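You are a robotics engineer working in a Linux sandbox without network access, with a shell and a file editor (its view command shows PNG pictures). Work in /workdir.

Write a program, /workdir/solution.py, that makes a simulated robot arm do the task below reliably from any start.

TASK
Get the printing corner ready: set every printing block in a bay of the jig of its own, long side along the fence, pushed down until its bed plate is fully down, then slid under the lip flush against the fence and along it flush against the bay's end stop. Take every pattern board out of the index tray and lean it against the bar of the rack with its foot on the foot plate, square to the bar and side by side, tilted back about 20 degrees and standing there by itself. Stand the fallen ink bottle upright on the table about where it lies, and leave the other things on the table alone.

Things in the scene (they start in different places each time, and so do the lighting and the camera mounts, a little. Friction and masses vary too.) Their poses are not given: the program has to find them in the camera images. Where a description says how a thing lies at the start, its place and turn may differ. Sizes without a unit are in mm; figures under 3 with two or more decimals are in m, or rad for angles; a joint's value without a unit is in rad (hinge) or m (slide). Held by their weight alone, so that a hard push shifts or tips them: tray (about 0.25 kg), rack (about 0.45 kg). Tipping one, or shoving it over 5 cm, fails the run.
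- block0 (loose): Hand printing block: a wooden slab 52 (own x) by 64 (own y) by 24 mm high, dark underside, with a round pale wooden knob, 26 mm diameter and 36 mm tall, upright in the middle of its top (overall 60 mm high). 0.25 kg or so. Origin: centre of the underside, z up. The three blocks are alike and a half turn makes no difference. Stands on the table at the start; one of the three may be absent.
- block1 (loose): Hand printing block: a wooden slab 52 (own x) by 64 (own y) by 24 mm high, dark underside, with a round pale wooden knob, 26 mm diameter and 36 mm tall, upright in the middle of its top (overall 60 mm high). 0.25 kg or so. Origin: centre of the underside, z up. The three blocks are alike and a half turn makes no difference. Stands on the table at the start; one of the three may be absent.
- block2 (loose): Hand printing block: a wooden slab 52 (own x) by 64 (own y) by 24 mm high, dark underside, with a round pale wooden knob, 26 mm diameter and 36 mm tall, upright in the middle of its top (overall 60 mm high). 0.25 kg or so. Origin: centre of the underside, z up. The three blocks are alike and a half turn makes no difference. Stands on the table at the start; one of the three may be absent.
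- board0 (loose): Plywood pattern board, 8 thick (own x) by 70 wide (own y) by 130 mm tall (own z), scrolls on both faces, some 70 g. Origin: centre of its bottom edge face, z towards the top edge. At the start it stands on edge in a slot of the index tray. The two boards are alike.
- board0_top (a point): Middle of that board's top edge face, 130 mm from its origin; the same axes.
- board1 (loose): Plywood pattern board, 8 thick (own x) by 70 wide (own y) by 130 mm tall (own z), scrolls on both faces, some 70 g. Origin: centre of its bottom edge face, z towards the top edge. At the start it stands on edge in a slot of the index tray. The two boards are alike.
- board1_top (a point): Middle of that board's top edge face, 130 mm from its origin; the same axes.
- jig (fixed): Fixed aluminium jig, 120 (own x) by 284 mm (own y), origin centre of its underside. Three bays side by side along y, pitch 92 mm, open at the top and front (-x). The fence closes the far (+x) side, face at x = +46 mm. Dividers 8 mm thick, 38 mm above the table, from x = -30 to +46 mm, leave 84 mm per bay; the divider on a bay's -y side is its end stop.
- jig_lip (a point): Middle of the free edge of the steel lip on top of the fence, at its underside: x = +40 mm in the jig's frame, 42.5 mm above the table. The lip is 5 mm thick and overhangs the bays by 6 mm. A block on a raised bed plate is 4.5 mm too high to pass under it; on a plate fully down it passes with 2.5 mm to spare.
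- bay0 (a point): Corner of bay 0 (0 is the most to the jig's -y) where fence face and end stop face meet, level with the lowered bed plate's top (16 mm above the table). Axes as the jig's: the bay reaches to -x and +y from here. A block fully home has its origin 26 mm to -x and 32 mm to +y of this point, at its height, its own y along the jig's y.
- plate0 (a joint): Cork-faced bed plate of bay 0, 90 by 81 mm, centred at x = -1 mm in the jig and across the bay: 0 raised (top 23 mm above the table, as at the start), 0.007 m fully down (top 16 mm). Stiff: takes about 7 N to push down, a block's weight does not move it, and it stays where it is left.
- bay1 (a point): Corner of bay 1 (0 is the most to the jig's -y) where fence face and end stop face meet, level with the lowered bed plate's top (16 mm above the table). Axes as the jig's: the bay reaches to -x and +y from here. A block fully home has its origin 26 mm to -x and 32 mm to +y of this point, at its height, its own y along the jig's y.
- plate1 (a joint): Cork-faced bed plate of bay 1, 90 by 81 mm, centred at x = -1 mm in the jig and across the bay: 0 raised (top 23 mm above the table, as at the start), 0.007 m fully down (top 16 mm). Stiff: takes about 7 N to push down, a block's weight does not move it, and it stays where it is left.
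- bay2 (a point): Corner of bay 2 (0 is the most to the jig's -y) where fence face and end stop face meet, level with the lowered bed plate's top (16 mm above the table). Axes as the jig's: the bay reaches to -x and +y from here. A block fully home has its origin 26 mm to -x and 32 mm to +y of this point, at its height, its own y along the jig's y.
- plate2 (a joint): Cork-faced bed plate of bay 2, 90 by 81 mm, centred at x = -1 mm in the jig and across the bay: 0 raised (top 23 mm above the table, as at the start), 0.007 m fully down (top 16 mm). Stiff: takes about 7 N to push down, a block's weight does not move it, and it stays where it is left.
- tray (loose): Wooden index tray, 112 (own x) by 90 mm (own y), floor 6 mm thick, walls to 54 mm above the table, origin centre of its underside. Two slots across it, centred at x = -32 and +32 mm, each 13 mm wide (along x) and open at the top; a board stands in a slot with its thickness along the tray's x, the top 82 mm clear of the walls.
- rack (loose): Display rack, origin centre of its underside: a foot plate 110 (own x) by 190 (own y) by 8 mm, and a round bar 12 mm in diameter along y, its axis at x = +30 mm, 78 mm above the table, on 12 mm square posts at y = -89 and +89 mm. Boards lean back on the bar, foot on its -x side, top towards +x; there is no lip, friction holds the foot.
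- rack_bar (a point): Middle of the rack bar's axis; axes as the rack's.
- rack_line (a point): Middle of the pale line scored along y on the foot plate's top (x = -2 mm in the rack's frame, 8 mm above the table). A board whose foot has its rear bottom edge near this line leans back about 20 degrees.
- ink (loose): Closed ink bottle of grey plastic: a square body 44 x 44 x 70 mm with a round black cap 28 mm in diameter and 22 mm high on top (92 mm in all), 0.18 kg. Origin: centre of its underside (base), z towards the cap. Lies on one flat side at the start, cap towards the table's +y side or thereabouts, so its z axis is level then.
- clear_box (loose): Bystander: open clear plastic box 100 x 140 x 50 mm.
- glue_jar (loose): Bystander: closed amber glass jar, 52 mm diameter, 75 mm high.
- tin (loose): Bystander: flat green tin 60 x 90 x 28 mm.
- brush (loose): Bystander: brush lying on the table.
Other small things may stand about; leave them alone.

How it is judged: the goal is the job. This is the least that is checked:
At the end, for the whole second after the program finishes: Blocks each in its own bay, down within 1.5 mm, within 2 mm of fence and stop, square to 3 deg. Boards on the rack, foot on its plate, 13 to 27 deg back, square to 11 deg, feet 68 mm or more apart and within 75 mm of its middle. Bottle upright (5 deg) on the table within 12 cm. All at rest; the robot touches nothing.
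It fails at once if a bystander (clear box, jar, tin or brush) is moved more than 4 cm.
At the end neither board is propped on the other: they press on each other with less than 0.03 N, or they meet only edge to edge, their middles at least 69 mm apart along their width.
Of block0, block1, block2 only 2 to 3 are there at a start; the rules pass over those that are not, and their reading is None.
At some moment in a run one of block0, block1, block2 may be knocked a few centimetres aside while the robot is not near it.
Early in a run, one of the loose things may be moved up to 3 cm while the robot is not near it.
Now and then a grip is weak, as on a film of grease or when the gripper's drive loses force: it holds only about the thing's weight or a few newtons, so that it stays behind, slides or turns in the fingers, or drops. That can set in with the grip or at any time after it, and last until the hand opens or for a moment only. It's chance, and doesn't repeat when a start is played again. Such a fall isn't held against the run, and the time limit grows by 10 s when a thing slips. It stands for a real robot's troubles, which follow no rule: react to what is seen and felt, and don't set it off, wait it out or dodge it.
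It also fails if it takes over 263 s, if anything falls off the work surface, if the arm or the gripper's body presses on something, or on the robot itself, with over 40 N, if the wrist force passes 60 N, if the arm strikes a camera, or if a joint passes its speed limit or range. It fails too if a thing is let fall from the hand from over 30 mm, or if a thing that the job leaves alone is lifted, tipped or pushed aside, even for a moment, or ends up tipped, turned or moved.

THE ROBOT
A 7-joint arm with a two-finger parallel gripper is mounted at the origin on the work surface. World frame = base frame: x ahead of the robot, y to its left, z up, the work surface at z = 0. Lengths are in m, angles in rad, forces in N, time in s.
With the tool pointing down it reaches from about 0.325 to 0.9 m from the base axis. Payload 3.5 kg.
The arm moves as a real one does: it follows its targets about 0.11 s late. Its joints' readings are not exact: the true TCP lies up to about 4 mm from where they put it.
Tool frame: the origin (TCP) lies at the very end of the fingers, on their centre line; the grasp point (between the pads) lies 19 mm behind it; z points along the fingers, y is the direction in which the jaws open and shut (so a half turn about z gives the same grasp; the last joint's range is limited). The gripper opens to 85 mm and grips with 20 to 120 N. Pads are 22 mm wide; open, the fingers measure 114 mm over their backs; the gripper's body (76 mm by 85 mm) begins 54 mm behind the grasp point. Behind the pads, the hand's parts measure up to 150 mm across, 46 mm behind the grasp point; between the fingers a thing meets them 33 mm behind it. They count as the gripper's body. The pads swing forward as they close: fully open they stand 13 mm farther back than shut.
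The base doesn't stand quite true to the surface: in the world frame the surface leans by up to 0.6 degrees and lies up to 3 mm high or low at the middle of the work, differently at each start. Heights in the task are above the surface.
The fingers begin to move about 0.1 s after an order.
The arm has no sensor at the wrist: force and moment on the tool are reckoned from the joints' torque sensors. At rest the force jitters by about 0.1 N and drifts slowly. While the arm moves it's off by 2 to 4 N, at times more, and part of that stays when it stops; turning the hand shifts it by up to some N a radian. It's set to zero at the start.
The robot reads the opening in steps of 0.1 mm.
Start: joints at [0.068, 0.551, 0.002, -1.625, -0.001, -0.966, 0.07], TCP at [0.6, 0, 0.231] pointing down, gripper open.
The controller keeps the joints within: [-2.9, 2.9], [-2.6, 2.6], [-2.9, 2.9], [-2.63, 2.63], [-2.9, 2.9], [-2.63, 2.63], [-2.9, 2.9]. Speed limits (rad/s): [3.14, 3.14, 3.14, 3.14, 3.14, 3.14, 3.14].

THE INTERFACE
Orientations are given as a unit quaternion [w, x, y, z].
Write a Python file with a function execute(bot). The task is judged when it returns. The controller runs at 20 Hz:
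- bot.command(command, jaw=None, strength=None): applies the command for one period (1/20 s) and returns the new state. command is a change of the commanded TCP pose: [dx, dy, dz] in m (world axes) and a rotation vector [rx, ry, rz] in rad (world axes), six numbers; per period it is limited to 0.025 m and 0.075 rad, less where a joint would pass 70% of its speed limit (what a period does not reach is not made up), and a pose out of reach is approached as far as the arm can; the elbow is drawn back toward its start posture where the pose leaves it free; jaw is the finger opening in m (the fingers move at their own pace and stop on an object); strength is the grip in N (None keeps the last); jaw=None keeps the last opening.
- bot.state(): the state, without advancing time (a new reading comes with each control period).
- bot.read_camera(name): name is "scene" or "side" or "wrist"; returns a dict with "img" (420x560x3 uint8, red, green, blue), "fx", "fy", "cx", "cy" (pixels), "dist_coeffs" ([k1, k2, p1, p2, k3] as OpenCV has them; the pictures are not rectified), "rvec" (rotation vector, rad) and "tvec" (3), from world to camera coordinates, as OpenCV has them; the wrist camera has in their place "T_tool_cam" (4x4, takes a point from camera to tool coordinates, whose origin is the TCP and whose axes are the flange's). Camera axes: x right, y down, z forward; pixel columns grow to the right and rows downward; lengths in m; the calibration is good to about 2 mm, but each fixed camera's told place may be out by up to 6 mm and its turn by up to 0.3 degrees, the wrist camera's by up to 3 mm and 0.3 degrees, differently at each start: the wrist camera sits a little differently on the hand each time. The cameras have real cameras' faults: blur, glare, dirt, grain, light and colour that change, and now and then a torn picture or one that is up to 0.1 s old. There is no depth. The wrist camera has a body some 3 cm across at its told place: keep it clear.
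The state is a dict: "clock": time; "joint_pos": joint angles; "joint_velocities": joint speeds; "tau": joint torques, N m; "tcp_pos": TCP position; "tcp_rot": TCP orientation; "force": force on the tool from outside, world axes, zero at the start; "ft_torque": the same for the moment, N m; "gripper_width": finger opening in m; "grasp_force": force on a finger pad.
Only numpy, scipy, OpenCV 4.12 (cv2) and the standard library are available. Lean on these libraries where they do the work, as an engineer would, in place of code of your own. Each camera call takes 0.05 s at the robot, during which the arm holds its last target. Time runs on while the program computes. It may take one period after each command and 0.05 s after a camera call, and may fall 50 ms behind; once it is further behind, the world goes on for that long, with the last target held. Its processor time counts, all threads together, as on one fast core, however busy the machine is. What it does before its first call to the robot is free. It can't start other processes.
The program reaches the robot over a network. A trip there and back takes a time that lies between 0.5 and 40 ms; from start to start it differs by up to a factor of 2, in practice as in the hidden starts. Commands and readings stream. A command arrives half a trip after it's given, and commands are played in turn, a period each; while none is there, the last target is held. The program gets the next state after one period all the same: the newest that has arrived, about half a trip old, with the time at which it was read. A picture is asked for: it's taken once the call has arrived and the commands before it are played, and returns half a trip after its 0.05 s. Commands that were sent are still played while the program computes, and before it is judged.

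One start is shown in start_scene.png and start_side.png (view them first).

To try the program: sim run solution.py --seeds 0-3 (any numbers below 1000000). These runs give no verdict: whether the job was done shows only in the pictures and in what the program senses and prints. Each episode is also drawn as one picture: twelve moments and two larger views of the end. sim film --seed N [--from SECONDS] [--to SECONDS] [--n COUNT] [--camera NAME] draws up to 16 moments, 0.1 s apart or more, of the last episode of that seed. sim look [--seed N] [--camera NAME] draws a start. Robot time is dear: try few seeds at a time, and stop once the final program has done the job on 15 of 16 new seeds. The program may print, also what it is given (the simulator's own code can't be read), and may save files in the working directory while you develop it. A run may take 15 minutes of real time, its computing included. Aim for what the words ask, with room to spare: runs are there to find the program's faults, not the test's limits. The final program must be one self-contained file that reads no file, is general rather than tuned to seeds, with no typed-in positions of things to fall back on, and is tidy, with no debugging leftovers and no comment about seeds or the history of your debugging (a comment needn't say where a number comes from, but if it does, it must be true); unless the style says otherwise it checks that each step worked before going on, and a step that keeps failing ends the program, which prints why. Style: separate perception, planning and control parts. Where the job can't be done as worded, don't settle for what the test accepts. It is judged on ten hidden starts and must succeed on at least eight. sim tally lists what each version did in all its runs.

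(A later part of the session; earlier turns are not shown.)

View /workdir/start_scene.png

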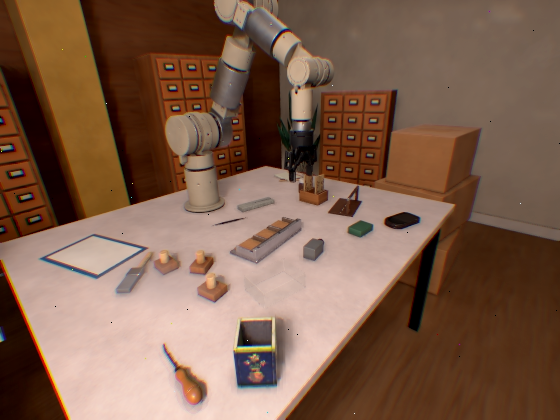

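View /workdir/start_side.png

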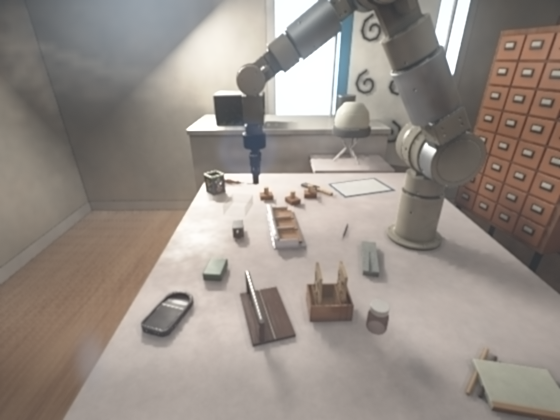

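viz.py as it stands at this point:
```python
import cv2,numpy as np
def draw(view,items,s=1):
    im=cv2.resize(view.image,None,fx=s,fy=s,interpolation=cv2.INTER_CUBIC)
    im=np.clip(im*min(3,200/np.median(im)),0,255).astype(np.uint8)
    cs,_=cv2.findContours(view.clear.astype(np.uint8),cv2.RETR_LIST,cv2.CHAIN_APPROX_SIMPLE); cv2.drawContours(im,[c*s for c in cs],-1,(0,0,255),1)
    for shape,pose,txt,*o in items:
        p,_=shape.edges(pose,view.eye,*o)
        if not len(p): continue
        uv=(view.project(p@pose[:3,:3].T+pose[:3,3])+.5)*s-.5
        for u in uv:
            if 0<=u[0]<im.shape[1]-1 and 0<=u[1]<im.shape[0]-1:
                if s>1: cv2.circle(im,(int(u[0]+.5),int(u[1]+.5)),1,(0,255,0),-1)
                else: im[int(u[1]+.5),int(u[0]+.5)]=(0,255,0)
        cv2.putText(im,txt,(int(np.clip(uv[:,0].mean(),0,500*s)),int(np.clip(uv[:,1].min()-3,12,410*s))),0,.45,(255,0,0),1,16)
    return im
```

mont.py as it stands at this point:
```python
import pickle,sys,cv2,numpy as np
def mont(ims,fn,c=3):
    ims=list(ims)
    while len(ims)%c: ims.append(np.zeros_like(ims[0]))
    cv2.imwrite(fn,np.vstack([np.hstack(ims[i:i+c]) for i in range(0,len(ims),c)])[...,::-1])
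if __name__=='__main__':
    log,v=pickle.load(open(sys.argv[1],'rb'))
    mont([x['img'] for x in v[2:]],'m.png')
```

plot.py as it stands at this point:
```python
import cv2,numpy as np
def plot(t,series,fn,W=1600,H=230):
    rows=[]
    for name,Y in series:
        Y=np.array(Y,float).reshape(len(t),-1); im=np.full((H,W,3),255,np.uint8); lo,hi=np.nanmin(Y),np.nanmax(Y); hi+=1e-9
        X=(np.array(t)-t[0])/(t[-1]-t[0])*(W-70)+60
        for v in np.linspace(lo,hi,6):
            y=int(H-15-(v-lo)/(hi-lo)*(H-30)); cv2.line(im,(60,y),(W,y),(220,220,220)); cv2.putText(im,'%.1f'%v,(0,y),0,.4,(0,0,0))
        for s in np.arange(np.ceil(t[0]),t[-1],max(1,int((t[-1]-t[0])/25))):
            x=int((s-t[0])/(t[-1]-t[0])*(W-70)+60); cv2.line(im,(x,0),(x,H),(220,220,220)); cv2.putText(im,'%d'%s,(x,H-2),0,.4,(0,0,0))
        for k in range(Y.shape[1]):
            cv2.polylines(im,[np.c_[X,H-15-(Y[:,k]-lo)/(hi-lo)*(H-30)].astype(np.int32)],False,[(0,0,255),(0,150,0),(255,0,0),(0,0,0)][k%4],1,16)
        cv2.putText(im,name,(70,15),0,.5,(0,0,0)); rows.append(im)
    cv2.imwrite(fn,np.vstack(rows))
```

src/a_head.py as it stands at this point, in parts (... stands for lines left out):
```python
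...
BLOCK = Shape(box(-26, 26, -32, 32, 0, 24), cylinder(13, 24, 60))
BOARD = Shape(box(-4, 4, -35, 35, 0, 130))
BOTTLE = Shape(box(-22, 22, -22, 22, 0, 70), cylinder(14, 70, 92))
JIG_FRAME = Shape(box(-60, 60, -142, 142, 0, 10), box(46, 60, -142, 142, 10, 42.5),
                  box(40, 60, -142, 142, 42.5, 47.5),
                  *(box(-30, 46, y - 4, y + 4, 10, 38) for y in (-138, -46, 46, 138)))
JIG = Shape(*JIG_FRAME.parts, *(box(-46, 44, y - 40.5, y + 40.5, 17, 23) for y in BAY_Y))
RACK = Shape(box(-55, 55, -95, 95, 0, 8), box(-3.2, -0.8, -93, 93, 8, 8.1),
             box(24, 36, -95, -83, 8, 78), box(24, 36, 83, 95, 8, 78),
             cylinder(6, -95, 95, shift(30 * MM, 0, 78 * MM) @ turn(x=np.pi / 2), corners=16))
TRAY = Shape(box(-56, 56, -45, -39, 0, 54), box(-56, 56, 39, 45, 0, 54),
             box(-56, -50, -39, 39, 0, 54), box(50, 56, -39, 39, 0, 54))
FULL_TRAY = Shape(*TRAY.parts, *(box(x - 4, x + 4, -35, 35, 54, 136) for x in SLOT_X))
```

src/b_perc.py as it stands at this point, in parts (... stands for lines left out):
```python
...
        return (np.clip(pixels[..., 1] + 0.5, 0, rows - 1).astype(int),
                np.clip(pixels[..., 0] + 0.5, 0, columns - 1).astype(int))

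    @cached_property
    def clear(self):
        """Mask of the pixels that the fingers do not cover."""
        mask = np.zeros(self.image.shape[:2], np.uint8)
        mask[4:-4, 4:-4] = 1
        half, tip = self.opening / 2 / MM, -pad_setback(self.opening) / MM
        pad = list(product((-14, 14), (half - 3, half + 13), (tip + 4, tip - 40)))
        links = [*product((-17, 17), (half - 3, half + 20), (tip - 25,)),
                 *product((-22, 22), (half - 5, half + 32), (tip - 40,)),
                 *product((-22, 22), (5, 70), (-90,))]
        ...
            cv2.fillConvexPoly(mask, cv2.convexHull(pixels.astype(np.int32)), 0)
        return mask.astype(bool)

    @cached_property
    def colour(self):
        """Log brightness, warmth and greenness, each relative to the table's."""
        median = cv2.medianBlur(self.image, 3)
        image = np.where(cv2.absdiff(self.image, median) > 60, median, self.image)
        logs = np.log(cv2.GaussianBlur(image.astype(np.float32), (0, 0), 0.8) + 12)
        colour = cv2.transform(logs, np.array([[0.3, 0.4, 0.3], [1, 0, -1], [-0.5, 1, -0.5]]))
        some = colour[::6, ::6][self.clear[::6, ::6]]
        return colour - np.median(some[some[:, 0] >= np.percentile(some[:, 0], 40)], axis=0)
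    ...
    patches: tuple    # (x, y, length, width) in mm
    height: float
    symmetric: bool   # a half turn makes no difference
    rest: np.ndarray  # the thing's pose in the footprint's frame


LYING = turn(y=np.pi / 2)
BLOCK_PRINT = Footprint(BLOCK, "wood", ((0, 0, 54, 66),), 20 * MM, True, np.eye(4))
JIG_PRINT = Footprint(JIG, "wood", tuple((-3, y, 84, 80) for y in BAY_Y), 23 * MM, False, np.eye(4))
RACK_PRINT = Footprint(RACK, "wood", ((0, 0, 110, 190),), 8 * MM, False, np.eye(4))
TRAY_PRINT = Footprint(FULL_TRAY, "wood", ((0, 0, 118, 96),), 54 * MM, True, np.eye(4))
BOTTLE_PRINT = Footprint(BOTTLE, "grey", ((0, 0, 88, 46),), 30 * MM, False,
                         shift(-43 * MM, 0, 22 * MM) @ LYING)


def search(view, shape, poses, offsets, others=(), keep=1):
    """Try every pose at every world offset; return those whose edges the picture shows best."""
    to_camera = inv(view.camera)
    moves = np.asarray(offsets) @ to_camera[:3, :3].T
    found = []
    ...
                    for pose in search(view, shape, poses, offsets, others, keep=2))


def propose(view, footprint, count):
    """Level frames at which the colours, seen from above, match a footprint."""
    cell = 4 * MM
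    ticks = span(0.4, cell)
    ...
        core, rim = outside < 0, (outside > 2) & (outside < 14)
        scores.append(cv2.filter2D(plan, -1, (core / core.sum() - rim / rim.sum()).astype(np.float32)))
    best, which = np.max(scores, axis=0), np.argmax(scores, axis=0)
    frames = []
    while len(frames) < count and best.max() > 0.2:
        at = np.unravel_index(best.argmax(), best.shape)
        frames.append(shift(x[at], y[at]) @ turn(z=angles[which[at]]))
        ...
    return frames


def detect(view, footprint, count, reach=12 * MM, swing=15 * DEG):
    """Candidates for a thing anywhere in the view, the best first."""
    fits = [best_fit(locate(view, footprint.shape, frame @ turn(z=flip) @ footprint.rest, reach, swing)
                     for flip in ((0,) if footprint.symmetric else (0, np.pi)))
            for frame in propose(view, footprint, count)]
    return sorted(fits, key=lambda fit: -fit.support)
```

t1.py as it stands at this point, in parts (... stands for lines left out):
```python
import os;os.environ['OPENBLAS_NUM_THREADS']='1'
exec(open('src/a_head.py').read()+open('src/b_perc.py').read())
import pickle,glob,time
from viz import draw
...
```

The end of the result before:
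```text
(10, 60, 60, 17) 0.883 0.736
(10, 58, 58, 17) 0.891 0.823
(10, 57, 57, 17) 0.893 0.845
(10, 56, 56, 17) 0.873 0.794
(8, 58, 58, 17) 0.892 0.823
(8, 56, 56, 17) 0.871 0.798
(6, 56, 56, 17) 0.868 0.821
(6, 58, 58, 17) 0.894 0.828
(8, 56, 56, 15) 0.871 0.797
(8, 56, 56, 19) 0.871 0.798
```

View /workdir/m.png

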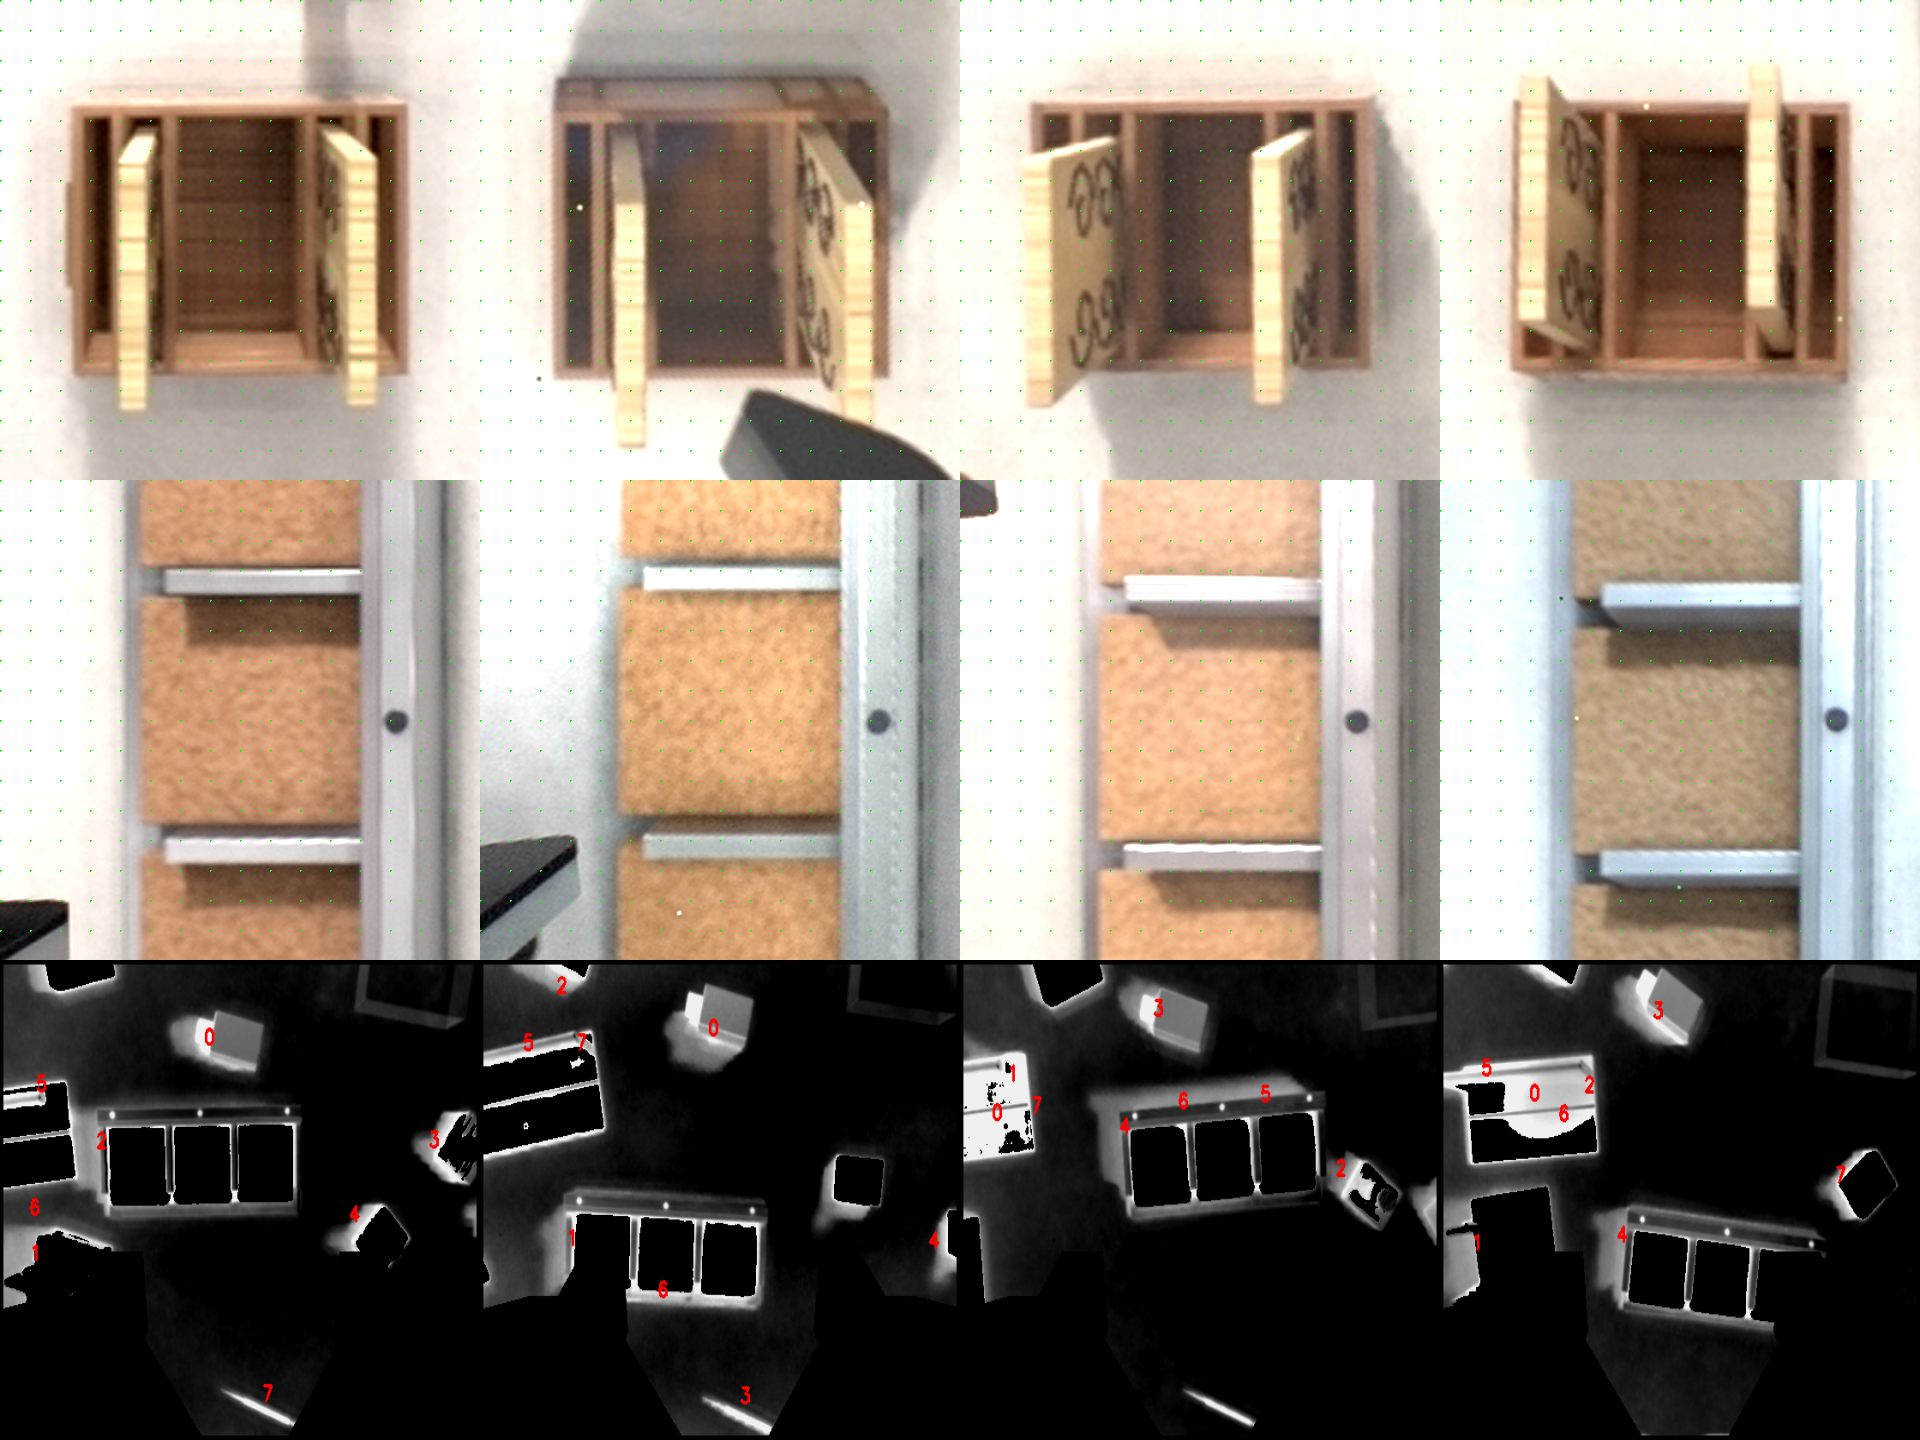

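```bash
cd /workdir; cat > ed.py <<'E'
def sub(f,*pairs):
    s=open('src/'+f).read()
    for a,b in zip(pairs[::2],pairs[1::2]):
        assert s.count(a)==1,(s.count(a),a); s=s.replace(a,b)
    open('src/'+f,'w').write(s)
E
python3 - <<'E'
from ed import sub
sub('a_head.py','''box(46, 60, -142, 142, 10, 42.5),
                  box(40, 60,''','''box(46, 57.5, -142, 142, 10, 42.5),
                  box(40, 57.5,''',
'''box(-56, 56, -45, -39, 0, 54), box(-56, 56, 39, 45, 0, 54),
             box(-56, -50, -39, 39, 0, 54), box(50, 56, -39, 39, 0, 54))''','''box(-56, 56, -45, -41, 0, 54), box(-56, 56, 41, 45, 0, 54),
             *(box(x - 2, x + 2, -41, 41, 0, 54) for x in (-54, -40.5, -23.5, 23.5, 40.5, 54)))''')
sub('b_perc.py','(-14, 14), (half - 3, half + 13), (tip + 4, tip - 40)','(-13, 13), (half - 3, half + 12), (tip + 1, tip - 40)',
'def propose(view, footprint, count):\n    """Level frames at which the colours, seen from above, match a footprint."""',
'def propose(view, footprint, count, others):\n    """Level frames, clear of the other things, at which the colours match a footprint."""',
'    frames = []\n','''    for shape, pose in others:
        cells = (apply(pose, shape.samples[:, 0])[:, :2] - (x[0, 0], y[0, 0])) / cell
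        cv2.fillConvexPoly(best, cv2.convexHull(cells.astype(np.int32)), 0)
    frames = []
''',
'''def detect(view, footprint, count, reach=12 * MM, swing=15 * DEG):''','''def detect(view, footprint, count, others=(), level=0.0):''',
'''frame @ turn(z=flip) @ footprint.rest, reach, swing)''','''frame @ shift(z=level) @ turn(z=flip) @ footprint.rest,
                            footprint.reach, footprint.swing)''',
'propose(view, footprint, count)]','propose(view, footprint, count, others)]')
s=open('src/b_perc.py').read()
a=s.index("    rest: np.ndarray"); b=s.index("def search")
s=s[:a]+'''    rest: np.ndarray  # the thing's pose in the footprint's frame
    reach: float      # how far off in place a match of colours can be
    swing: float      # and how far in heading


BLOCK_PRINT = Footprint(BLOCK, "wood", ((0, 0, 54, 66),), 20 * MM, True, np.eye(4), 12 * MM, 90 * DEG)
JIG_PRINT = Footprint(JIG, "wood", tuple((-3, y, 84, 80) for y in BAY_Y), 23 * MM, False,
                      np.eye(4), 12 * MM, 10 * DEG)
RACK_PRINT = Footprint(RACK, "dark", ((0, 0, 110, 190),), 8 * MM, False, np.eye(4), 20 * MM, 10 * DEG)
TRAY_PRINT = Footprint(FULL_TRAY, "wood", ((0, 0, 118, 96),), 54 * MM, True, np.eye(4), 28 * MM, 90 * DEG)
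BOTTLE_PRINT = Footprint(BOTTLE, "grey", ((0, 0, 88, 46),), 30 * MM, False,
                         shift(-50 * MM, 0, 22 * MM) @ turn(y=np.pi / 2), 28 * MM, 90 * DEG)


'''+s[b:]
s=s.replace('''    @cached_property
    def grey(self):
        neutral = (np.abs(self.colour[..., 1]) < 0.25) & (np.abs(self.colour[..., 2]) < 0.12)
        return np.clip(-self.colour[..., 0] / 0.6, 0, 1.5) * neutral * self.clear
''','''    @cached_property
    def dark(self):
        return np.clip(-self.colour[..., 0] / 0.6, 0, 1.5) * self.clear

    @cached_property
    def grey(self):
        return self.dark * (np.abs(self.colour[..., 1]) < 0.2) * (np.abs(self.colour[..., 2]) < 0.12)
''')
s+='''def locate_held(view, shape, expected):
    """Find a thing in the fingers, where it may have slid down or swung about the jaws' axis."""
    grasp_point = view.tool @ shift(z=-GRASP_DEPTH)
    poses = [grasp_point @ turn(y=a) @ inv(grasp_point) @ expected for a in span(0, 5 * DEG)]
    offsets = np.arange(-2, 26) [:, None] * MM * -UP
    slack = np.r_[[2 * MM] * 3, [2 * DEG] * 3]
    return best_fit(refine([view], shape, pose, slack, reaches=(8, 6, 4, 3, 3))
                    for pose in [expected, *search(view, shape, poses, offsets)])


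def locate_in_slot(view, tray, slot_x, others):
    """Find a board that stands, perhaps leaning, in a slot of the tray."""
    others = [(TRAY, tray), *others]
    poses = [tray @ shift(slot_x * MM, 0, 30 * MM) @ turn(y=lean) @ shift(z=-24 * MM)
             for lean in span(6 * DEG, 1 * DEG)]
    offsets = np.array(list(product(span(2 * MM, MM), span(6 * MM, 1.5 * MM), [0]))) @ tray[:3, :3].T
    slack = np.r_[np.array([3, 4, 1]) * MM, np.array([0.3, 3, 3]) * DEG]
    return best_fit(refine([view], BOARD, pose, slack, others)
                    for pose in search(view, BOARD, poses, offsets, others, keep=3))


def locate_leaning(view, rack, y, others):
    """Find a board that leans on the rack's bar near y."""
    others = [(RACK, rack), *others]
    poses = [rack @ leaning(y, lean) for lean in np.arange(10, 46) * DEG]
    offsets = span(20 * MM, 2 * MM)[:, None] * rack[:3, 1]
    slack = np.r_[np.array([3, 4, 1]) * MM, np.array([0.5, 3, 3]) * DEG]
    return best_fit(refine([view], BOARD, pose, slack, others)
                    for pose in search(view, BOARD, poses, offsets, others, keep=3))


'''
open('src/b_perc.py','w').write(s)
open('src/a_head.py','a').write('''GRASP_DEPTH = 19 * MM  # from the TCP back to the middle of the pads


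def leaning(y, lean):
    """Pose, in the rack's frame, of a board that stands on the foot plate and touches the bar."""
    foot_x = (30 - 70 * np.tan(lean) - 6 / np.cos(lean)) * MM
    return shift(foot_x, y, 8 * MM) @ turn(y=lean) @ shift(x=-4 * MM)


def home(bay):
    """Pose, in the jig's frame, of a block fully home in a bay."""
    return shift(20 * MM, (BAY_Y[bay] - 10) * MM, 16 * MM)


''')
sub('a_head.py','SLOT_X))\n\n\nGRASP','SLOT_X))\n\nGRASP')
E
cat > src/c_plan.py <<'E'
# ------------------------------------------------------------------ planning

TRAVEL_HEIGHT = 0.18  # the empty hand passes over everything at this height
LEAN = 20 * DEG


def hand_points():
    """Points on the hand, camera and wrist, in the tool frame."""
    rings = [(radius * np.cos(a), radius * np.sin(a), z)
             for a in np.arange(12) * np.pi / 6
             for radius, z in ((42, -73), (42, -100), (42, -130), (50, -160), (55, -200), (55, -240))]
    camera = product((66, 100), (-17, 17), (-160, -126))
    links = product((-18, 18), (-68, -35, 35, 68), (-55, -75))
    return np.array([*rings, *camera, *links]) * MM


HAND = hand_points()


def pointing_down(x, y, z, yaw):
    return shift(x, y, z) @ turn(z=yaw) @ turn(x=np.pi)


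def hand_yaw(pose):
    """The hand's turn about the vertical, on the branch that the last joint can reach."""
    bearing = heading(pose[:3, 3])
    return bearing + wrap(heading(pose[:3, 1]) + np.pi / 2 - bearing)


def overview(x, y):
    """A high pose with the camera looking straight down near x, y."""
    return pointing_down(x - 0.02, y, 0.42, 0.0) @ turn(y=15 * DEG)


def clearance(points, things):
    return min((shape.distance(apply(inv(pose), points)).min() for shape, pose in things), default=1.0)


def blend(start, end, share):
    """The hand's pose part of the way from start to end."""
    yaws = hand_yaw(start), hand_yaw(end)
    first, last = turn(z=-yaws[0]) @ start, turn(z=-yaws[1]) @ end
    pose = turn(z=yaws[0] + share * (yaws[1] - yaws[0])) @ turn(*share * rotation_to(first, last)) @ first
    pose[:3, 3] = start[:3, 3] + share * (end[:3, 3] - start[:3, 3])
    return pose


def nearest_half_turn(pose, yaw):
    """Of a thing's two equivalent poses, the one whose x axis is nearer to yaw."""
    return pose if abs(wrap(heading(pose[:3, 0]) - yaw)) <= np.pi / 2 else pose @ turn(z=np.pi)


# Poses of the tool in the frame of the thing it holds.
KNOB_GRIP = pointing_down(0, 0, 31 * MM, 0.0)
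BOARD_GRIP = pointing_down(0, 0, 97 * MM, np.pi / 2)


def plan_righting(bottle, things):
    """Choose the slanted grip and the standing place that leave the hand the most room.

    Bystanders are not located; beyond the bottle's surroundings the hand is kept above their height.
    """
    middle = apply(bottle, (0, 0, 40 * MM))
    plans = []
    for side, slant, ahead in product((0, np.pi), np.arange(30, 61, 5) * DEG, (20 * MM, 45 * MM, 70 * MM)):
        grip = (shift(-7 * MM, 0, 50 * MM) @ turn(y=np.pi / 2 + slant) @ turn(z=side)
                @ shift(z=GRASP_DEPTH))
        standing = bottle @ shift(22 * MM, 0, ahead) @ turn(y=-np.pi / 2)
        points = np.vstack([apply(pose @ grip, HAND) for pose in (bottle, standing)])
        beyond = norm(points[:, :2] - middle[:2], axis=1) > 85 * MM
        room = min(clearance(points, things), points[beyond, 2].min() - middle[2] - 28 * MM, 15 * MM)
        preference = (abs(slant - 45 * DEG) / (10 * DEG) + abs(ahead - 45 * MM) / (25 * MM) + side) * MM
        plans.append((room - preference, grip, standing))
    return max(plans, key=lambda plan: plan[0])[1:]


def plan_carry(shape, grip, start, end, things, margin=18 * MM):
    """Hand poses that take a held thing up, across at the lowest clear height, and down."""
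    points = np.vstack([apply(inv(grip), shape.samples[::3, 0]), HAND])
    first, last = start @ grip, end @ grip
    for z in max(first[2, 3] + margin, last[2, 3]) + np.arange(0, 0.18, 0.01):
        route = at_height(first, z), at_height(last, z)
        swept = np.vstack([apply(blend(*route, share), points) for share in np.linspace(0, 1, 20)])
        if clearance(swept, things) >= margin:
            break
    return [*route, last]


E
cat > src/d_ctrl.py <<'E'
# ------------------------------------------------------------------- control

PERIOD = 0.05
OPEN = 0.085
STIFFNESS = 25e3  # N/m of the arm against something hard, rounded up


class Arm:
    def __init__(self, bot):
        self.bot = bot
        self.state = bot.state()
        self.target = self.pose
        self.jaw, self.strength = OPEN, 40.0
        self.held_width = None

    @property
    def pose(self):
        pose = shift(*self.state["tcp_pos"])
        pose[:3, :3] = Rotation.from_quat(self.state["tcp_rot"], scalar_first=True).as_matrix()
        return pose

    @property
    def opening(self):
        return self.state["gripper_width"]

    def step(self, target):
        change = np.r_[target[:3, 3] - self.target[:3, 3], rotation_to(self.target, target)]
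        self.state = self.bot.command(change, jaw=self.jaw, strength=self.strength)
        self.target = target
        if self.held_width is not None and self.opening < self.held_width - 5 * MM:
            self.held_width = None
            raise GripLost("it slipped out of the fingers")

    def wait(self, seconds):
        """Hold still; returns the force over the last periods."""
        forces = []
        for _ in range(round(seconds / PERIOD)):
            self.step(self.target)
            forces.append(self.state["force"])
        return np.mean(forces[-3:], axis=0)

    def settle(self):
        """Come to rest in free space and take the pose reached as the commanded one."""
        places = []
        for _ in range(30):
            self.step(self.target)
            places.append(apply(self.pose, (0, 0, 0.1)))
            if len(places) >= 5 and np.ptp(places[-4:], axis=0).max() < 0.4 * MM:
                break
        self.target = self.pose

    def move(self, goal, speed=0.35, limit=25.0):
        """Move smoothly to a pose; stops and backs off if the force changes by more than limit."""
        start, before = self.target, self.state["force"]
        distance = norm(goal[:3, 3] - start[:3, 3])
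        angle = 10 * norm(rotation_to(start, blend(start, goal, 0.1)))
        if distance < 0.1 * MM and angle < 0.05 * DEG:
            return
        cruise = int(np.ceil(max(distance / speed, angle / 1.2) / PERIOD))
        ramp = np.hanning(12 if distance > 20 * MM or angle > 5 * DEG else 7)[1:-1]
        shares = np.cumsum(np.convolve(np.ones(cruise), ramp))
        for share in shares / shares[-1]:
            free = self.pose
            self.step(blend(start, goal, share))
            if norm(self.state["force"] - before) > limit:
                stopped = self.target
                for back in (0.5, 1.0):
                    self.step(blend(stopped, free, back))
                raise StepFailed("the hand met something on its way")

    def move_by(self, offset, **options):
        self.move(shift(*offset) @ self.target, **options)

    def travel(self, goal):
        """Take the empty hand to a pose, passing over everything on the table."""
        if self.target[2, 3] < TRAVEL_HEIGHT - 25 * MM:
            self.move(at_height(self.target, TRAVEL_HEIGHT))
        self.jaw = OPEN
        self.move(goal)
        self.settle()

    def push(self, direction, distance, force, zero, speed=5 * MM):
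        """Creep along direction until force resists; False if nothing does within distance."""
        for _ in range(int(distance / (speed * PERIOD))):
            self.step(shift(*direction * speed * PERIOD) @ self.target)
            load = zero - self.state["force"]
            if load @ direction > force and (zero - self.wait(0.1)) @ direction > force:
                return True
            if norm(load) > 40:
                self.move_by(-2 * MM * direction, limit=np.inf)
                raise StepFailed("it jammed")
        return False

    def ease(self, direction, force, zero):
        """Back off from a push along direction until no more than force is left."""
        for _ in range(8):
            excess = (zero - self.wait(0.1)) @ direction - force
            if excess < 0:
                break
            self.step(shift(*-direction * (excess / STIFFNESS + 0.05 * MM)) @ self.target)
            self.wait(0.1)

    def wait_for_fingers(self):
        openings = []
        while len(openings) < 30 and (len(openings) < 6 or np.ptp(openings[-3:]) > 0.25 * MM):
            self.step(self.target)
            openings.append(self.opening)

    def grip(self, width, strength):
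        self.jaw, self.strength = 0.0, strength
        self.wait_for_fingers()
        if abs(self.opening - width) > 4 * MM:
            raise StepFailed(f"the fingers closed to {self.opening / MM:.1f} mm, not {width / MM:.0f} mm")
        self.held_width = self.opening

    def release(self, opening):
        """Open gently, so that the thing settles between the fingers."""
        self.held_width = None
        for self.jaw in self.opening + np.arange(1, 7) * MM:
            self.step(self.target)
        self.jaw = opening
        self.wait_for_fingers()


E
cat > src/e_job.py <<'E'
# ----------------------------------------------------------------------- job

def trace(*a):
    pass


class Job:
    def __init__(self, bot):
        self.bot, self.arm = bot, Arm(bot)
        self.mount = None   # the camera's place on the hand, once measured
        self.things = {}    # name: (shape, pose) of all that has been located and is not in the hand

    def pose(self, name):
        return self.things[name][1]

    def others(self, *names):
        return [thing for name, thing in self.things.items() if name not in names]

    def look(self, pose=None):
        if pose is not None:
            self.arm.travel(pose)
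        shot = self.bot.read_camera("wrist")
        self.arm.wait(PERIOD)
        mount = np.array(shot["T_tool_cam"]) if self.mount is None else self.mount
        return View(shot, self.arm.pose, mount, self.arm.opening)

    def note(self, name, shape, fit, least):
        trace(name, fit)
        if fit.support < least:
            raise StepFailed(f"the {name} was not found (edge support {fit.support:.2f})")
        self.things[name] = shape, fit.pose
        return fit.pose

    def attempt(self, what, step, *arguments, tries=4):
        for _ in range(tries):
            try:
                return step(*arguments)
            except StepFailed as failure:
                print(f"{self.arm.state['clock']:.0f} s, {what}: {failure}")
                self.arm.release(min(self.arm.opening + 25 * MM, OPEN))
        raise GiveUp(f"{what} failed {tries} times")

    def survey(self):
        middle = self.look(overview(0.56, -0.02))
        self.note("jig", JIG, best_fit(detect(middle, JIG_PRINT, 2)), 0.6)
        left = self.look(overview(0.46, 0.31))
        self.note("rack", RACK, best_fit(detect(left, RACK_PRINT, 3)), 0.65)
        self.note("tray", FULL_TRAY, best_fit(detect(left, TRAY_PRINT, 2, self.others("tray"))), 0.55)
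        self.note("bottle", BOTTLE, best_fit(detect(middle, BOTTLE_PRINT, 5, self.others("bottle"))), 0.6)

    def calibrate(self):
        rack = self.pose("rack")
        views = [self.look(pointing_down(*rack[:2, 3], 0.2, yaw)) for yaw in (90 * DEG, 0, -90 * DEG)]
        rack = locate(views[1], RACK, rack, 36 * MM, 15 * DEG).pose
        fit = refine(views, RACK, rack, 2 * resting_slack(rack), mount_slack=np.repeat([2 * MM, 0.2 * DEG], 3),
                     reaches=(14, 12, 9, 6, 4, 3, 2, 2))
        self.note("rack", RACK, fit, 0.6)
        trace("mount", Fit(inv(views[0].mount) @ fit.mount, 0, None))
        self.mount = fit.mount

    def held(self, shape, grip):
        self.arm.wait(0.25)
        view = self.look()
        fit = locate_held(view, shape, view.tool @ inv(grip))
        trace("held", Fit(grip @ inv(view.tool) @ fit.pose, fit.support, None))
        return grip

    def right_bottle(self):
        arm = self.arm
        bottle = self.pose("bottle")
        view = self.look(pointing_down(*apply(bottle, (0, 0, 80 * MM))[:2], 0.17, heading(-bottle[:3, 2])))
        bottle = self.note("bottle", BOTTLE, locate(view, BOTTLE, bottle, 36 * MM, 25 * DEG), 0.5)
        grip, standing = plan_righting(bottle, self.others("bottle"))
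        trace("grip", Fit(grip, 0, None))
        grasp = bottle @ grip
        arm.jaw = 66 * MM
        arm.move(shift(z=0.11) @ grasp)
        arm.move(shift(z=0.035) @ grasp)
        arm.move(grasp, speed=0.06, limit=12)
        arm.grip(44 * MM, 60)
        arm.move_by(25 * MM * UP, speed=0.1)
        arm.move(shift(z=15 * MM) @ standing @ grip)
        grip = self.held(BOTTLE, grip)
        arm.move(shift(z=6 * MM) @ standing @ grip, speed=0.03, limit=10)
        zero = arm.wait(0.3)
        if not arm.push(-UP, 16 * MM, 5, zero):
            raise StepFailed("the bottle did not meet the table")
        arm.ease(-UP, 3, zero)
        trace("down", Fit(inv(standing) @ arm.pose @ inv(grip), 0, None))
        arm.release(70 * MM)
        arm.move(arm.target @ shift(z=-70 * MM), speed=0.2)
        arm.jaw = OPEN
        arm.move_by(50 * MM * UP - 50 * MM * arm.target[:3, 2])
        arm.settle()
        self.note("bottle", BOTTLE, locate(self.look(), BOTTLE, standing, 12 * MM, 10 * DEG), 0.4)

    def rack_board(self, slot_x, y, name):
        arm = self.arm
        rack, tray = self.pose("rack"), self.pose("tray")
        view = self.look(tray @ pointing_down(0, -50 * MM, 0.21, np.pi / 2))
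        shape = self.things["tray"][0]
        tray = self.note("tray", TRAY, locate(view, shape, tray, 36 * MM, 15 * DEG, self.others("tray")), 0.4)
        for x in SLOT_X:
            if shape is FULL_TRAY or x == slot_x:
                self.note(f"slot {x}", BOARD, locate_in_slot(view, tray, x, []), 0.4)
        board = self.things.pop(f"slot {slot_x}")[1]
        trace("in tray", Fit(inv(tray) @ board, 0, None))
        grip = BOARD_GRIP
        arm.jaw = 32 * MM
        arm.move(board @ shift(z=45 * MM) @ grip)
        arm.move(board @ grip, speed=0.07, limit=10)
        arm.grip(8 * MM, 50)
        placed = rack @ leaning(y, LEAN) @ turn(y=-1.5 * DEG)
        above = shift(*rack[:3, :3] @ (-14 * MM, 0, 30 * MM)) @ placed
        arm.move(board @ shift(z=55 * MM) @ grip, speed=0.15)
        for pose in plan_carry(BOARD, grip, board @ shift(z=55 * MM), above, self.others()):
            arm.move(pose, speed=0.25)
        grip = self.held(BOARD, grip)
        arm.move(placed @ shift(z=6 * MM) @ grip, speed=0.05, limit=10)
        zero = arm.wait(0.3)
        if not arm.push(-placed[:3, 2], 16 * MM, 4, zero):
            raise StepFailed("the board did not meet the foot plate")
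        arm.ease(-placed[:3, 2], 2, zero)
        trace("down", Fit(inv(placed) @ arm.pose @ inv(grip), 0, None))
        arm.release(28 * MM)
        arm.move(arm.target @ shift(z=-55 * MM), speed=0.15)
        view = self.look(rack @ pointing_down(-30 * MM, -40 * MM, 0.21, np.pi / 2))
        rack = self.note("rack", RACK, locate(view, RACK, rack, 10 * MM, 5 * DEG, [(BOARD, placed), *self.others("rack")]), 0.4)
        board = self.note(name, BOARD, locate_leaning(view, rack, y, []), 0.4)
        trace("on rack", Fit(inv(rack) @ board, 0, None))

    def seat_block(self, name, bay):
        arm = self.arm
        jig = self.pose("jig")
        block = nearest_half_turn(self.pose(name), -15 * DEG)
        view = self.look(block @ pointing_down(-20 * MM, 0, 0.16, 0))
        block = self.note(name, BLOCK, locate(view, BLOCK, block, 40 * MM, 30 * DEG), 0.6)
        del self.things[name]
        grip = KNOB_GRIP
        arm.jaw = 50 * MM
        arm.move(block @ shift(z=40 * MM) @ grip)
        arm.move(block @ grip, speed=0.07, limit=12)
        arm.grip(26 * MM, 70)
        entry = jig @ home(bay) @ shift(-13 * MM, 9 * MM)
        for pose in plan_carry(BLOCK, grip, block, entry @ shift(z=40 * MM), self.others(), 12 * MM):
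            arm.move(pose, speed=0.25)
        grip = self.held(BLOCK, grip)
        arm.move(entry @ shift(z=11 * MM) @ grip, speed=0.05, limit=12)
        zero = arm.wait(0.3)
        to_fence, to_stop, down = jig[:3, 0], -jig[:3, 1], -jig[:3, 2]
        for d, dist, f, e in ((down, 24, 18, 1), (to_fence, 22, 7, 1), (to_stop, 18, 7, 2), (to_fence, 4, 7, 2)):
            ok = arm.push(d, dist * MM, f, zero)
            trace(f"push {ok}", Fit(inv(jig @ home(bay)) @ arm.pose @ inv(grip), 0, None))
            arm.ease(d, e, zero)
        arm.release(46 * MM)
        arm.move_by(45 * MM * UP, speed=0.2)
        arm.jaw = OPEN
        arm.move(jig @ home(bay) @ pointing_down(-80 * MM, 0, 0.16, 0))
        arm.settle()
        view = self.look()
        seen = locate(view, JIG_FRAME, jig, 4 * MM, 0, [(BLOCK, jig @ home(bay)), *self.others("jig")])
        trace("jig", seen)
        block = self.note(name, BLOCK, locate(view, BLOCK, seen.pose @ home(bay), 20 * MM, 15 * DEG, [(JIG_FRAME, seen.pose)]), 0.3)
        trace("in bay", Fit(inv(seen.pose @ home(bay)) @ block, 0, None))

    def run(self):
        self.attempt("survey", self.survey)
        self.attempt("calibration", self.calibrate)
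        self.attempt("bottle", self.right_bottle, tries=1)
        rack = self.pose("rack")
        view = self.look(rack @ pointing_down(-30 * MM, -40 * MM, 0.21, np.pi / 2))
        rack = self.note("rack", RACK, locate(view, RACK, rack, 36 * MM, 15 * DEG), 0.5)
        self.things["tray"] = FULL_TRAY, nearest_half_turn(self.pose("tray"), 0)
        side = np.sign(apply(inv(rack), self.pose("tray")[:3, 3])[1])
        self.attempt("board", self.rack_board, 32, -side * 44 * MM, "board 0", tries=1)
        self.attempt("board", self.rack_board, -32, side * 44 * MM, "board 1", tries=1)
        jig = self.pose("jig")
        view = self.look(jig @ pointing_down(-50 * MM, 0, 0.2, 0))
        jig = self.note("jig", JIG, locate(view, JIG, jig, 10 * MM, 0), 0.5)
        view = self.look(overview(0.47, -0.31))
        fits = detect(view, BLOCK_PRINT, 5, self.others(), jig[2, 3])
        print([round(float(f.support), 2) for f in fits])
        fits = [fit for fit in fits if fit.support > 0.72][:3]
        for i, fit in enumerate(sorted(fits, key=lambda fit: -fit.pose[1, 3])):
            self.note(f"block {i}", BLOCK, fit, 0)
        for i in range(len(fits)):
            self.attempt("block", self.seat_block, f"block {i}", len(fits) - 1 - i, tries=1)


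def execute(bot):
    try:
        Job(bot).run()
    except GiveUp as reason:
        print(f"Stopped: {reason}")
E
cat > src/z_dev.py <<'E'


# ---- development harness (not part of solution.py)
import pickle, traceback, time
_L=dict(states=[],views=[],fits=[]); _J=[]
def trace(name,fit):
    T=fit.pose
    print('%5.1f'%_J[0].arm.state['clock'],name,'%.2f'%fit.support,(T[:3,3]*1e3).round(1),Rotation.from_matrix(T[:3,:3]).as_rotvec(degrees=True).round(1))
_best=best_fit; _refine=refine
def refine(views,shape,pose,slack,others=(),**k):
    f=_refine(views,shape,pose,slack,others,**k)
    nm=lambda s:next((n for n,v in globals().items() if v is s),None)
    for v in views: _L['fits'].append((v.n,nm(shape),f.pose,f.support,f.mount,[(nm(s),p) for s,p in others]))
    return f
_vi=View.__init__
def _init(self,shot,tool,mount,opening):
    _vi(self,shot,tool,mount,opening); self.n=len(_L['views']); _L['views'].append((shot,tool,mount,opening,_J[0].arm.state['clock']))
View.__init__=_init
_ji=Job.__init__
def _jinit(self,bot): _ji(self,bot); _J.append(self)
Job.__init__=_jinit
class _Bot:
    def __init__(s,b): s.b=b; s.state=b.state; s.read_camera=b.read_camera
    def command(s,c,jaw=None,strength=None):
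        jaw=_fault(_J[0],jaw)
        st=s.b.command(c,jaw,strength); _L['states'].append((st,_J[0].arm.target[:3,3]+c[:3],jaw,_J[0].arm.held_width)); return st
def _fault(job,jaw): return jaw
_ex=execute
def execute(bot):
    np.set_printoptions(suppress=True,linewidth=200)
    import os
    tag=os.urandom(3).hex(); print('LOG',tag)
    try: _ex(_Bot(bot))
    except Exception: print(traceback.format_exc())
    finally: pickle.dump(_L,open('data/r_%s.pkl'%tag,'wb'))
E
cat > run.sh <<'E'
#!/bin/bash
# usage: run.sh seeds [extra dev file]
cd /workdir; cat src/[a-e]_*.py > solution.py; cat solution.py src/z_dev.py $2 > dev.py
sim run dev.py --seeds $1 > out.txt 2>&1
awk '/^seed [0-9]+:/{s=$2+0} /LOG/{system("mv data/r_"$2".pkl data/run"s".pkl")}' out.txt
cat out.txt >> all_out.txt; cat out.txt
E
chmod +x run.sh
cat > show.py <<'E'
import os;os.environ['OPENBLAS_NUM_THREADS']='1'
import sys,pickle,glob
exec(''.join(open(f).read() for f in sorted(glob.glob('src/[a-e]_*.py'))))
from viz import draw
from mont import mont
from plot import plot
np.set_printoptions(suppress=True,linewidth=200,precision=2)
def load(n): return pickle.load(open('data/run%s.pkl'%n,'rb'))
def six(T): return np.r_[T[:3,3]*1e3,Rotation.from_matrix(T[:3,:3]).as_rotvec(degrees=True)].round(1)
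if __name__=='__main__':
    L=load(sys.argv[1]); t0,t1=map(float,sys.argv[2:4]) if len(sys.argv)>2 else (0,999)
    ims=[]
    for i,v in enumerate(L['views']):
        if not t0<=v[4]<=t1: continue
        w=View(*v[:4]); B={}
        for n,s,p,sup,m,o in L['fits']:
            if n==i and s and sup>B.get(s,(0,-1))[1]: B[s]=(p,sup,o)
        im=draw(w,[(globals()[s],p,'%.2f'%sup,[(globals()[a],b) for a,b in o if a]) for s,(p,sup,o) in B.items()]); cv2.putText(im,'%d t=%.1f'%(i,v[4]),(8,22),0,.6,(255,0,0),2); ims.append(im)
    if ims: mont(ims,'m.png',4 if len(ims)>9 else 3)
    S=[s for s in L['states'] if t0<=s[0]['clock']<=t1]
    plot([s[0]['clock'] for s in S],[('z',[s[0]['tcp_pos'][2]*1e3 for s in S]),('F',[s[0]['force'] for s in S]),('w',[s[0]['gripper_width']*1e3 for s in S]),('grasp',[s[0]['grasp_force'] for s in S]),('q',[s[0]['joint_pos'][[2,4,5,6]] for s in S])],'p.png')
E
time ./run.sh 1; python3 show.py 1
```

```text
seed 1: ran (127.58 s, 2.95 s of it while the program computed)
  peaks (forces smoothed over 0.04 s; joint_speed as a share of its limit): {'wrist_N': 20.64, 'joint_speed': 0.6}
  printed:
    LOG 23e4d0
      1.7 jig 0.91 [546.2  80.9   2.4] [ 0.  -0.1  7.2]
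      3.9 rack 0.94 [507.3 401.8   0.5] [0.1 0.4 1.5]
      3.9 tray 0.72 [310.6 341.9  -0.1] [ 0.  -0.  16.3]
      3.9 bottle 0.89 [721.9  -3.3  20. ] [-89.1  53.9  89.1]
     12.5 rack 0.93 [509.1 398.3   0.8] [0.1 0.4 1.6]
     12.5 mount 0.00 [ 1.9 -0.9 -0.3] [ 0.   0.1 -0. ]
     15.1 bottle 0.88 [720.8  -5.9  17.9] [-89.3  53.7  89.3]
     15.1 grip 0.00 [ 9.5  0.  40.5] [155.9   0.   90. ]
     23.4 held 0.86 [-2.4  0.7 -3.8] [ 0.5  0.7 -0.8]
     27.2 down 0.00 [-0.  -0.1  2.9] [0. 0. 0.]
     30.0 bottle 0.78 [688.1  55.2  -6.9] [  0.2   0.3 114.3]
     33.2 rack 0.96 [509.4 398.5   1. ] [0.1 0.4 1.6]
     34.7 tray 0.80 [312.4 342.4   2.9] [ 0.5  0.3 17.2]
     34.7 slot -32 0.98 [282.4 331.9   8.7] [ 0.1  0.  17.3]
     34.7 slot 32 0.96 [343.6 348.3   8.4] [ 0.   0.5 17.1]
     34.7 in tray 0.00 [31.5 -3.5  5.6] [-0.5  0.3 -0.1]
     40.5 held 0.99 [-0.   0.1  0.2] [0.1 0.1 0.2]
     45.5 down 0.00 [0.  0.3 0.1] [ 0. -0.  0.]
     48.9 rack 0.96 [509.1 398.4   0.6] [0.  0.3 1.6]
     48.9 board 0 0.98 [502.7 441.9   9.8] [-0.6 20.   1.5]
     48.9 on rack 0.00 [-5.2 43.7  9.1] [-0.3 19.7 -0.1]
     50.5 tray 0.89 [313.7 338.7   3. ] [ 0.7  0.1 17.2]
     50.5 slot -32 0.92 [282.1 335.1   9.3] [ 1.6  0.1 17.2]
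     50.5 in tray 0.00 [-31.3   5.9   6.3] [ 0.9 -0.2  0.1]
     56.4 held 0.91 [-0.2 -1.2 -2. ] [-0.1  0.2  0.3]
     61.2 down 0.00 [0.1 0.  1.4] [ 0. -0.  0.]
     64.3 rack 0.90 [509.6 398.2   0.4] [0.  0.3 1.6]
     64.3 board 1 0.95 [501.1 351.6   8.9] [-0.2 23.6  1. ]
     64.3 on rack 0.00 [ -9.9 -46.3   8.4] [ 0.1 23.3 -0.6]
     66.5 jig 0.91 [547.8  78.4   1.9] [ 0.1 -0.2  7.3]
    [0.9, 0.89, 0.37]
     68.7 block 0 0.90 [ 427.1 -231.1    0.1] [ 0.1 -0.2 80.4]
     68.7 block 1 0.89 [ 575.5 -266.2    1.1] [-0.1 -0.  17.5]
     71.2 block 0 0.98 [ 427.6 -230.6   -1.4] [  0.3  -0.1 -99.7]
     76.9 held 0.88 [ 0.  -0.2  2.8] [-0.5 -0.6  0.1]
     81.7 push True 0.00 [-12.9   9.   -4.7] [-0.1 -0.  -0. ]
     86.4 push True 0.00 [-0.4  9.1 -4.1] [-0.1  0.3 -0. ]
     90.8 push True 0.00 [-0.3  0.4 -3.7] [0.1 0.1 0. ]
     93.4 push True 0.00 [-0.3  0.4 -3.6] [ 0.   0.2 -0. ]
     98.0 jig 0.87 [548.   78.4   1. ] [-0.  -0.5  7.3]
     98.0 block 0 1.00 [569.   70.7  16.9] [-0.1 -0.1  7.3]
     98.0 in bay 0.00 [-0.1 -0.3 -0.3] [-0.1  0.4  0. ]
    100.1 block 1 0.94 [ 574.8 -266.4   -1.4] [-0.2 -0.  17.9]
    105.2 held 0.90 [0.7 0.1 0.3] [ 0.2 -1.5 -0. ]
    109.8 push True 0.00 [-13.4   8.2  -3.3] [-0.   0.  -0.1]
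    115.0 push True 0.00 [-1.   8.1 -2.6] [ 0.   0.4 -0.1]
    119.3 push True 0.00 [-0.9 -0.2 -2.5] [ 0.1  0.2 -0.1]
    121.5 push True 0.00 [-0.9 -0.2 -2.5] [ 0.1  0.2 -0.1]
    126.2 jig 0.86 [548.3  77.5   1.8] [-0.1 -0.3  7.2]
    126.2 block 1 0.97 [581.7 -21.   17. ] [-0.2 -0.4  6.4]
    126.2 in bay 0.00 [ 0.8  0.  -1.1] [-0.1 -0.1 -0.9]
seed 1 drawn, picture: /workdir/pics/film_14_1.png
1 run

real	2m34.696s
user	0m0.047s
sys	0m0.020s
```

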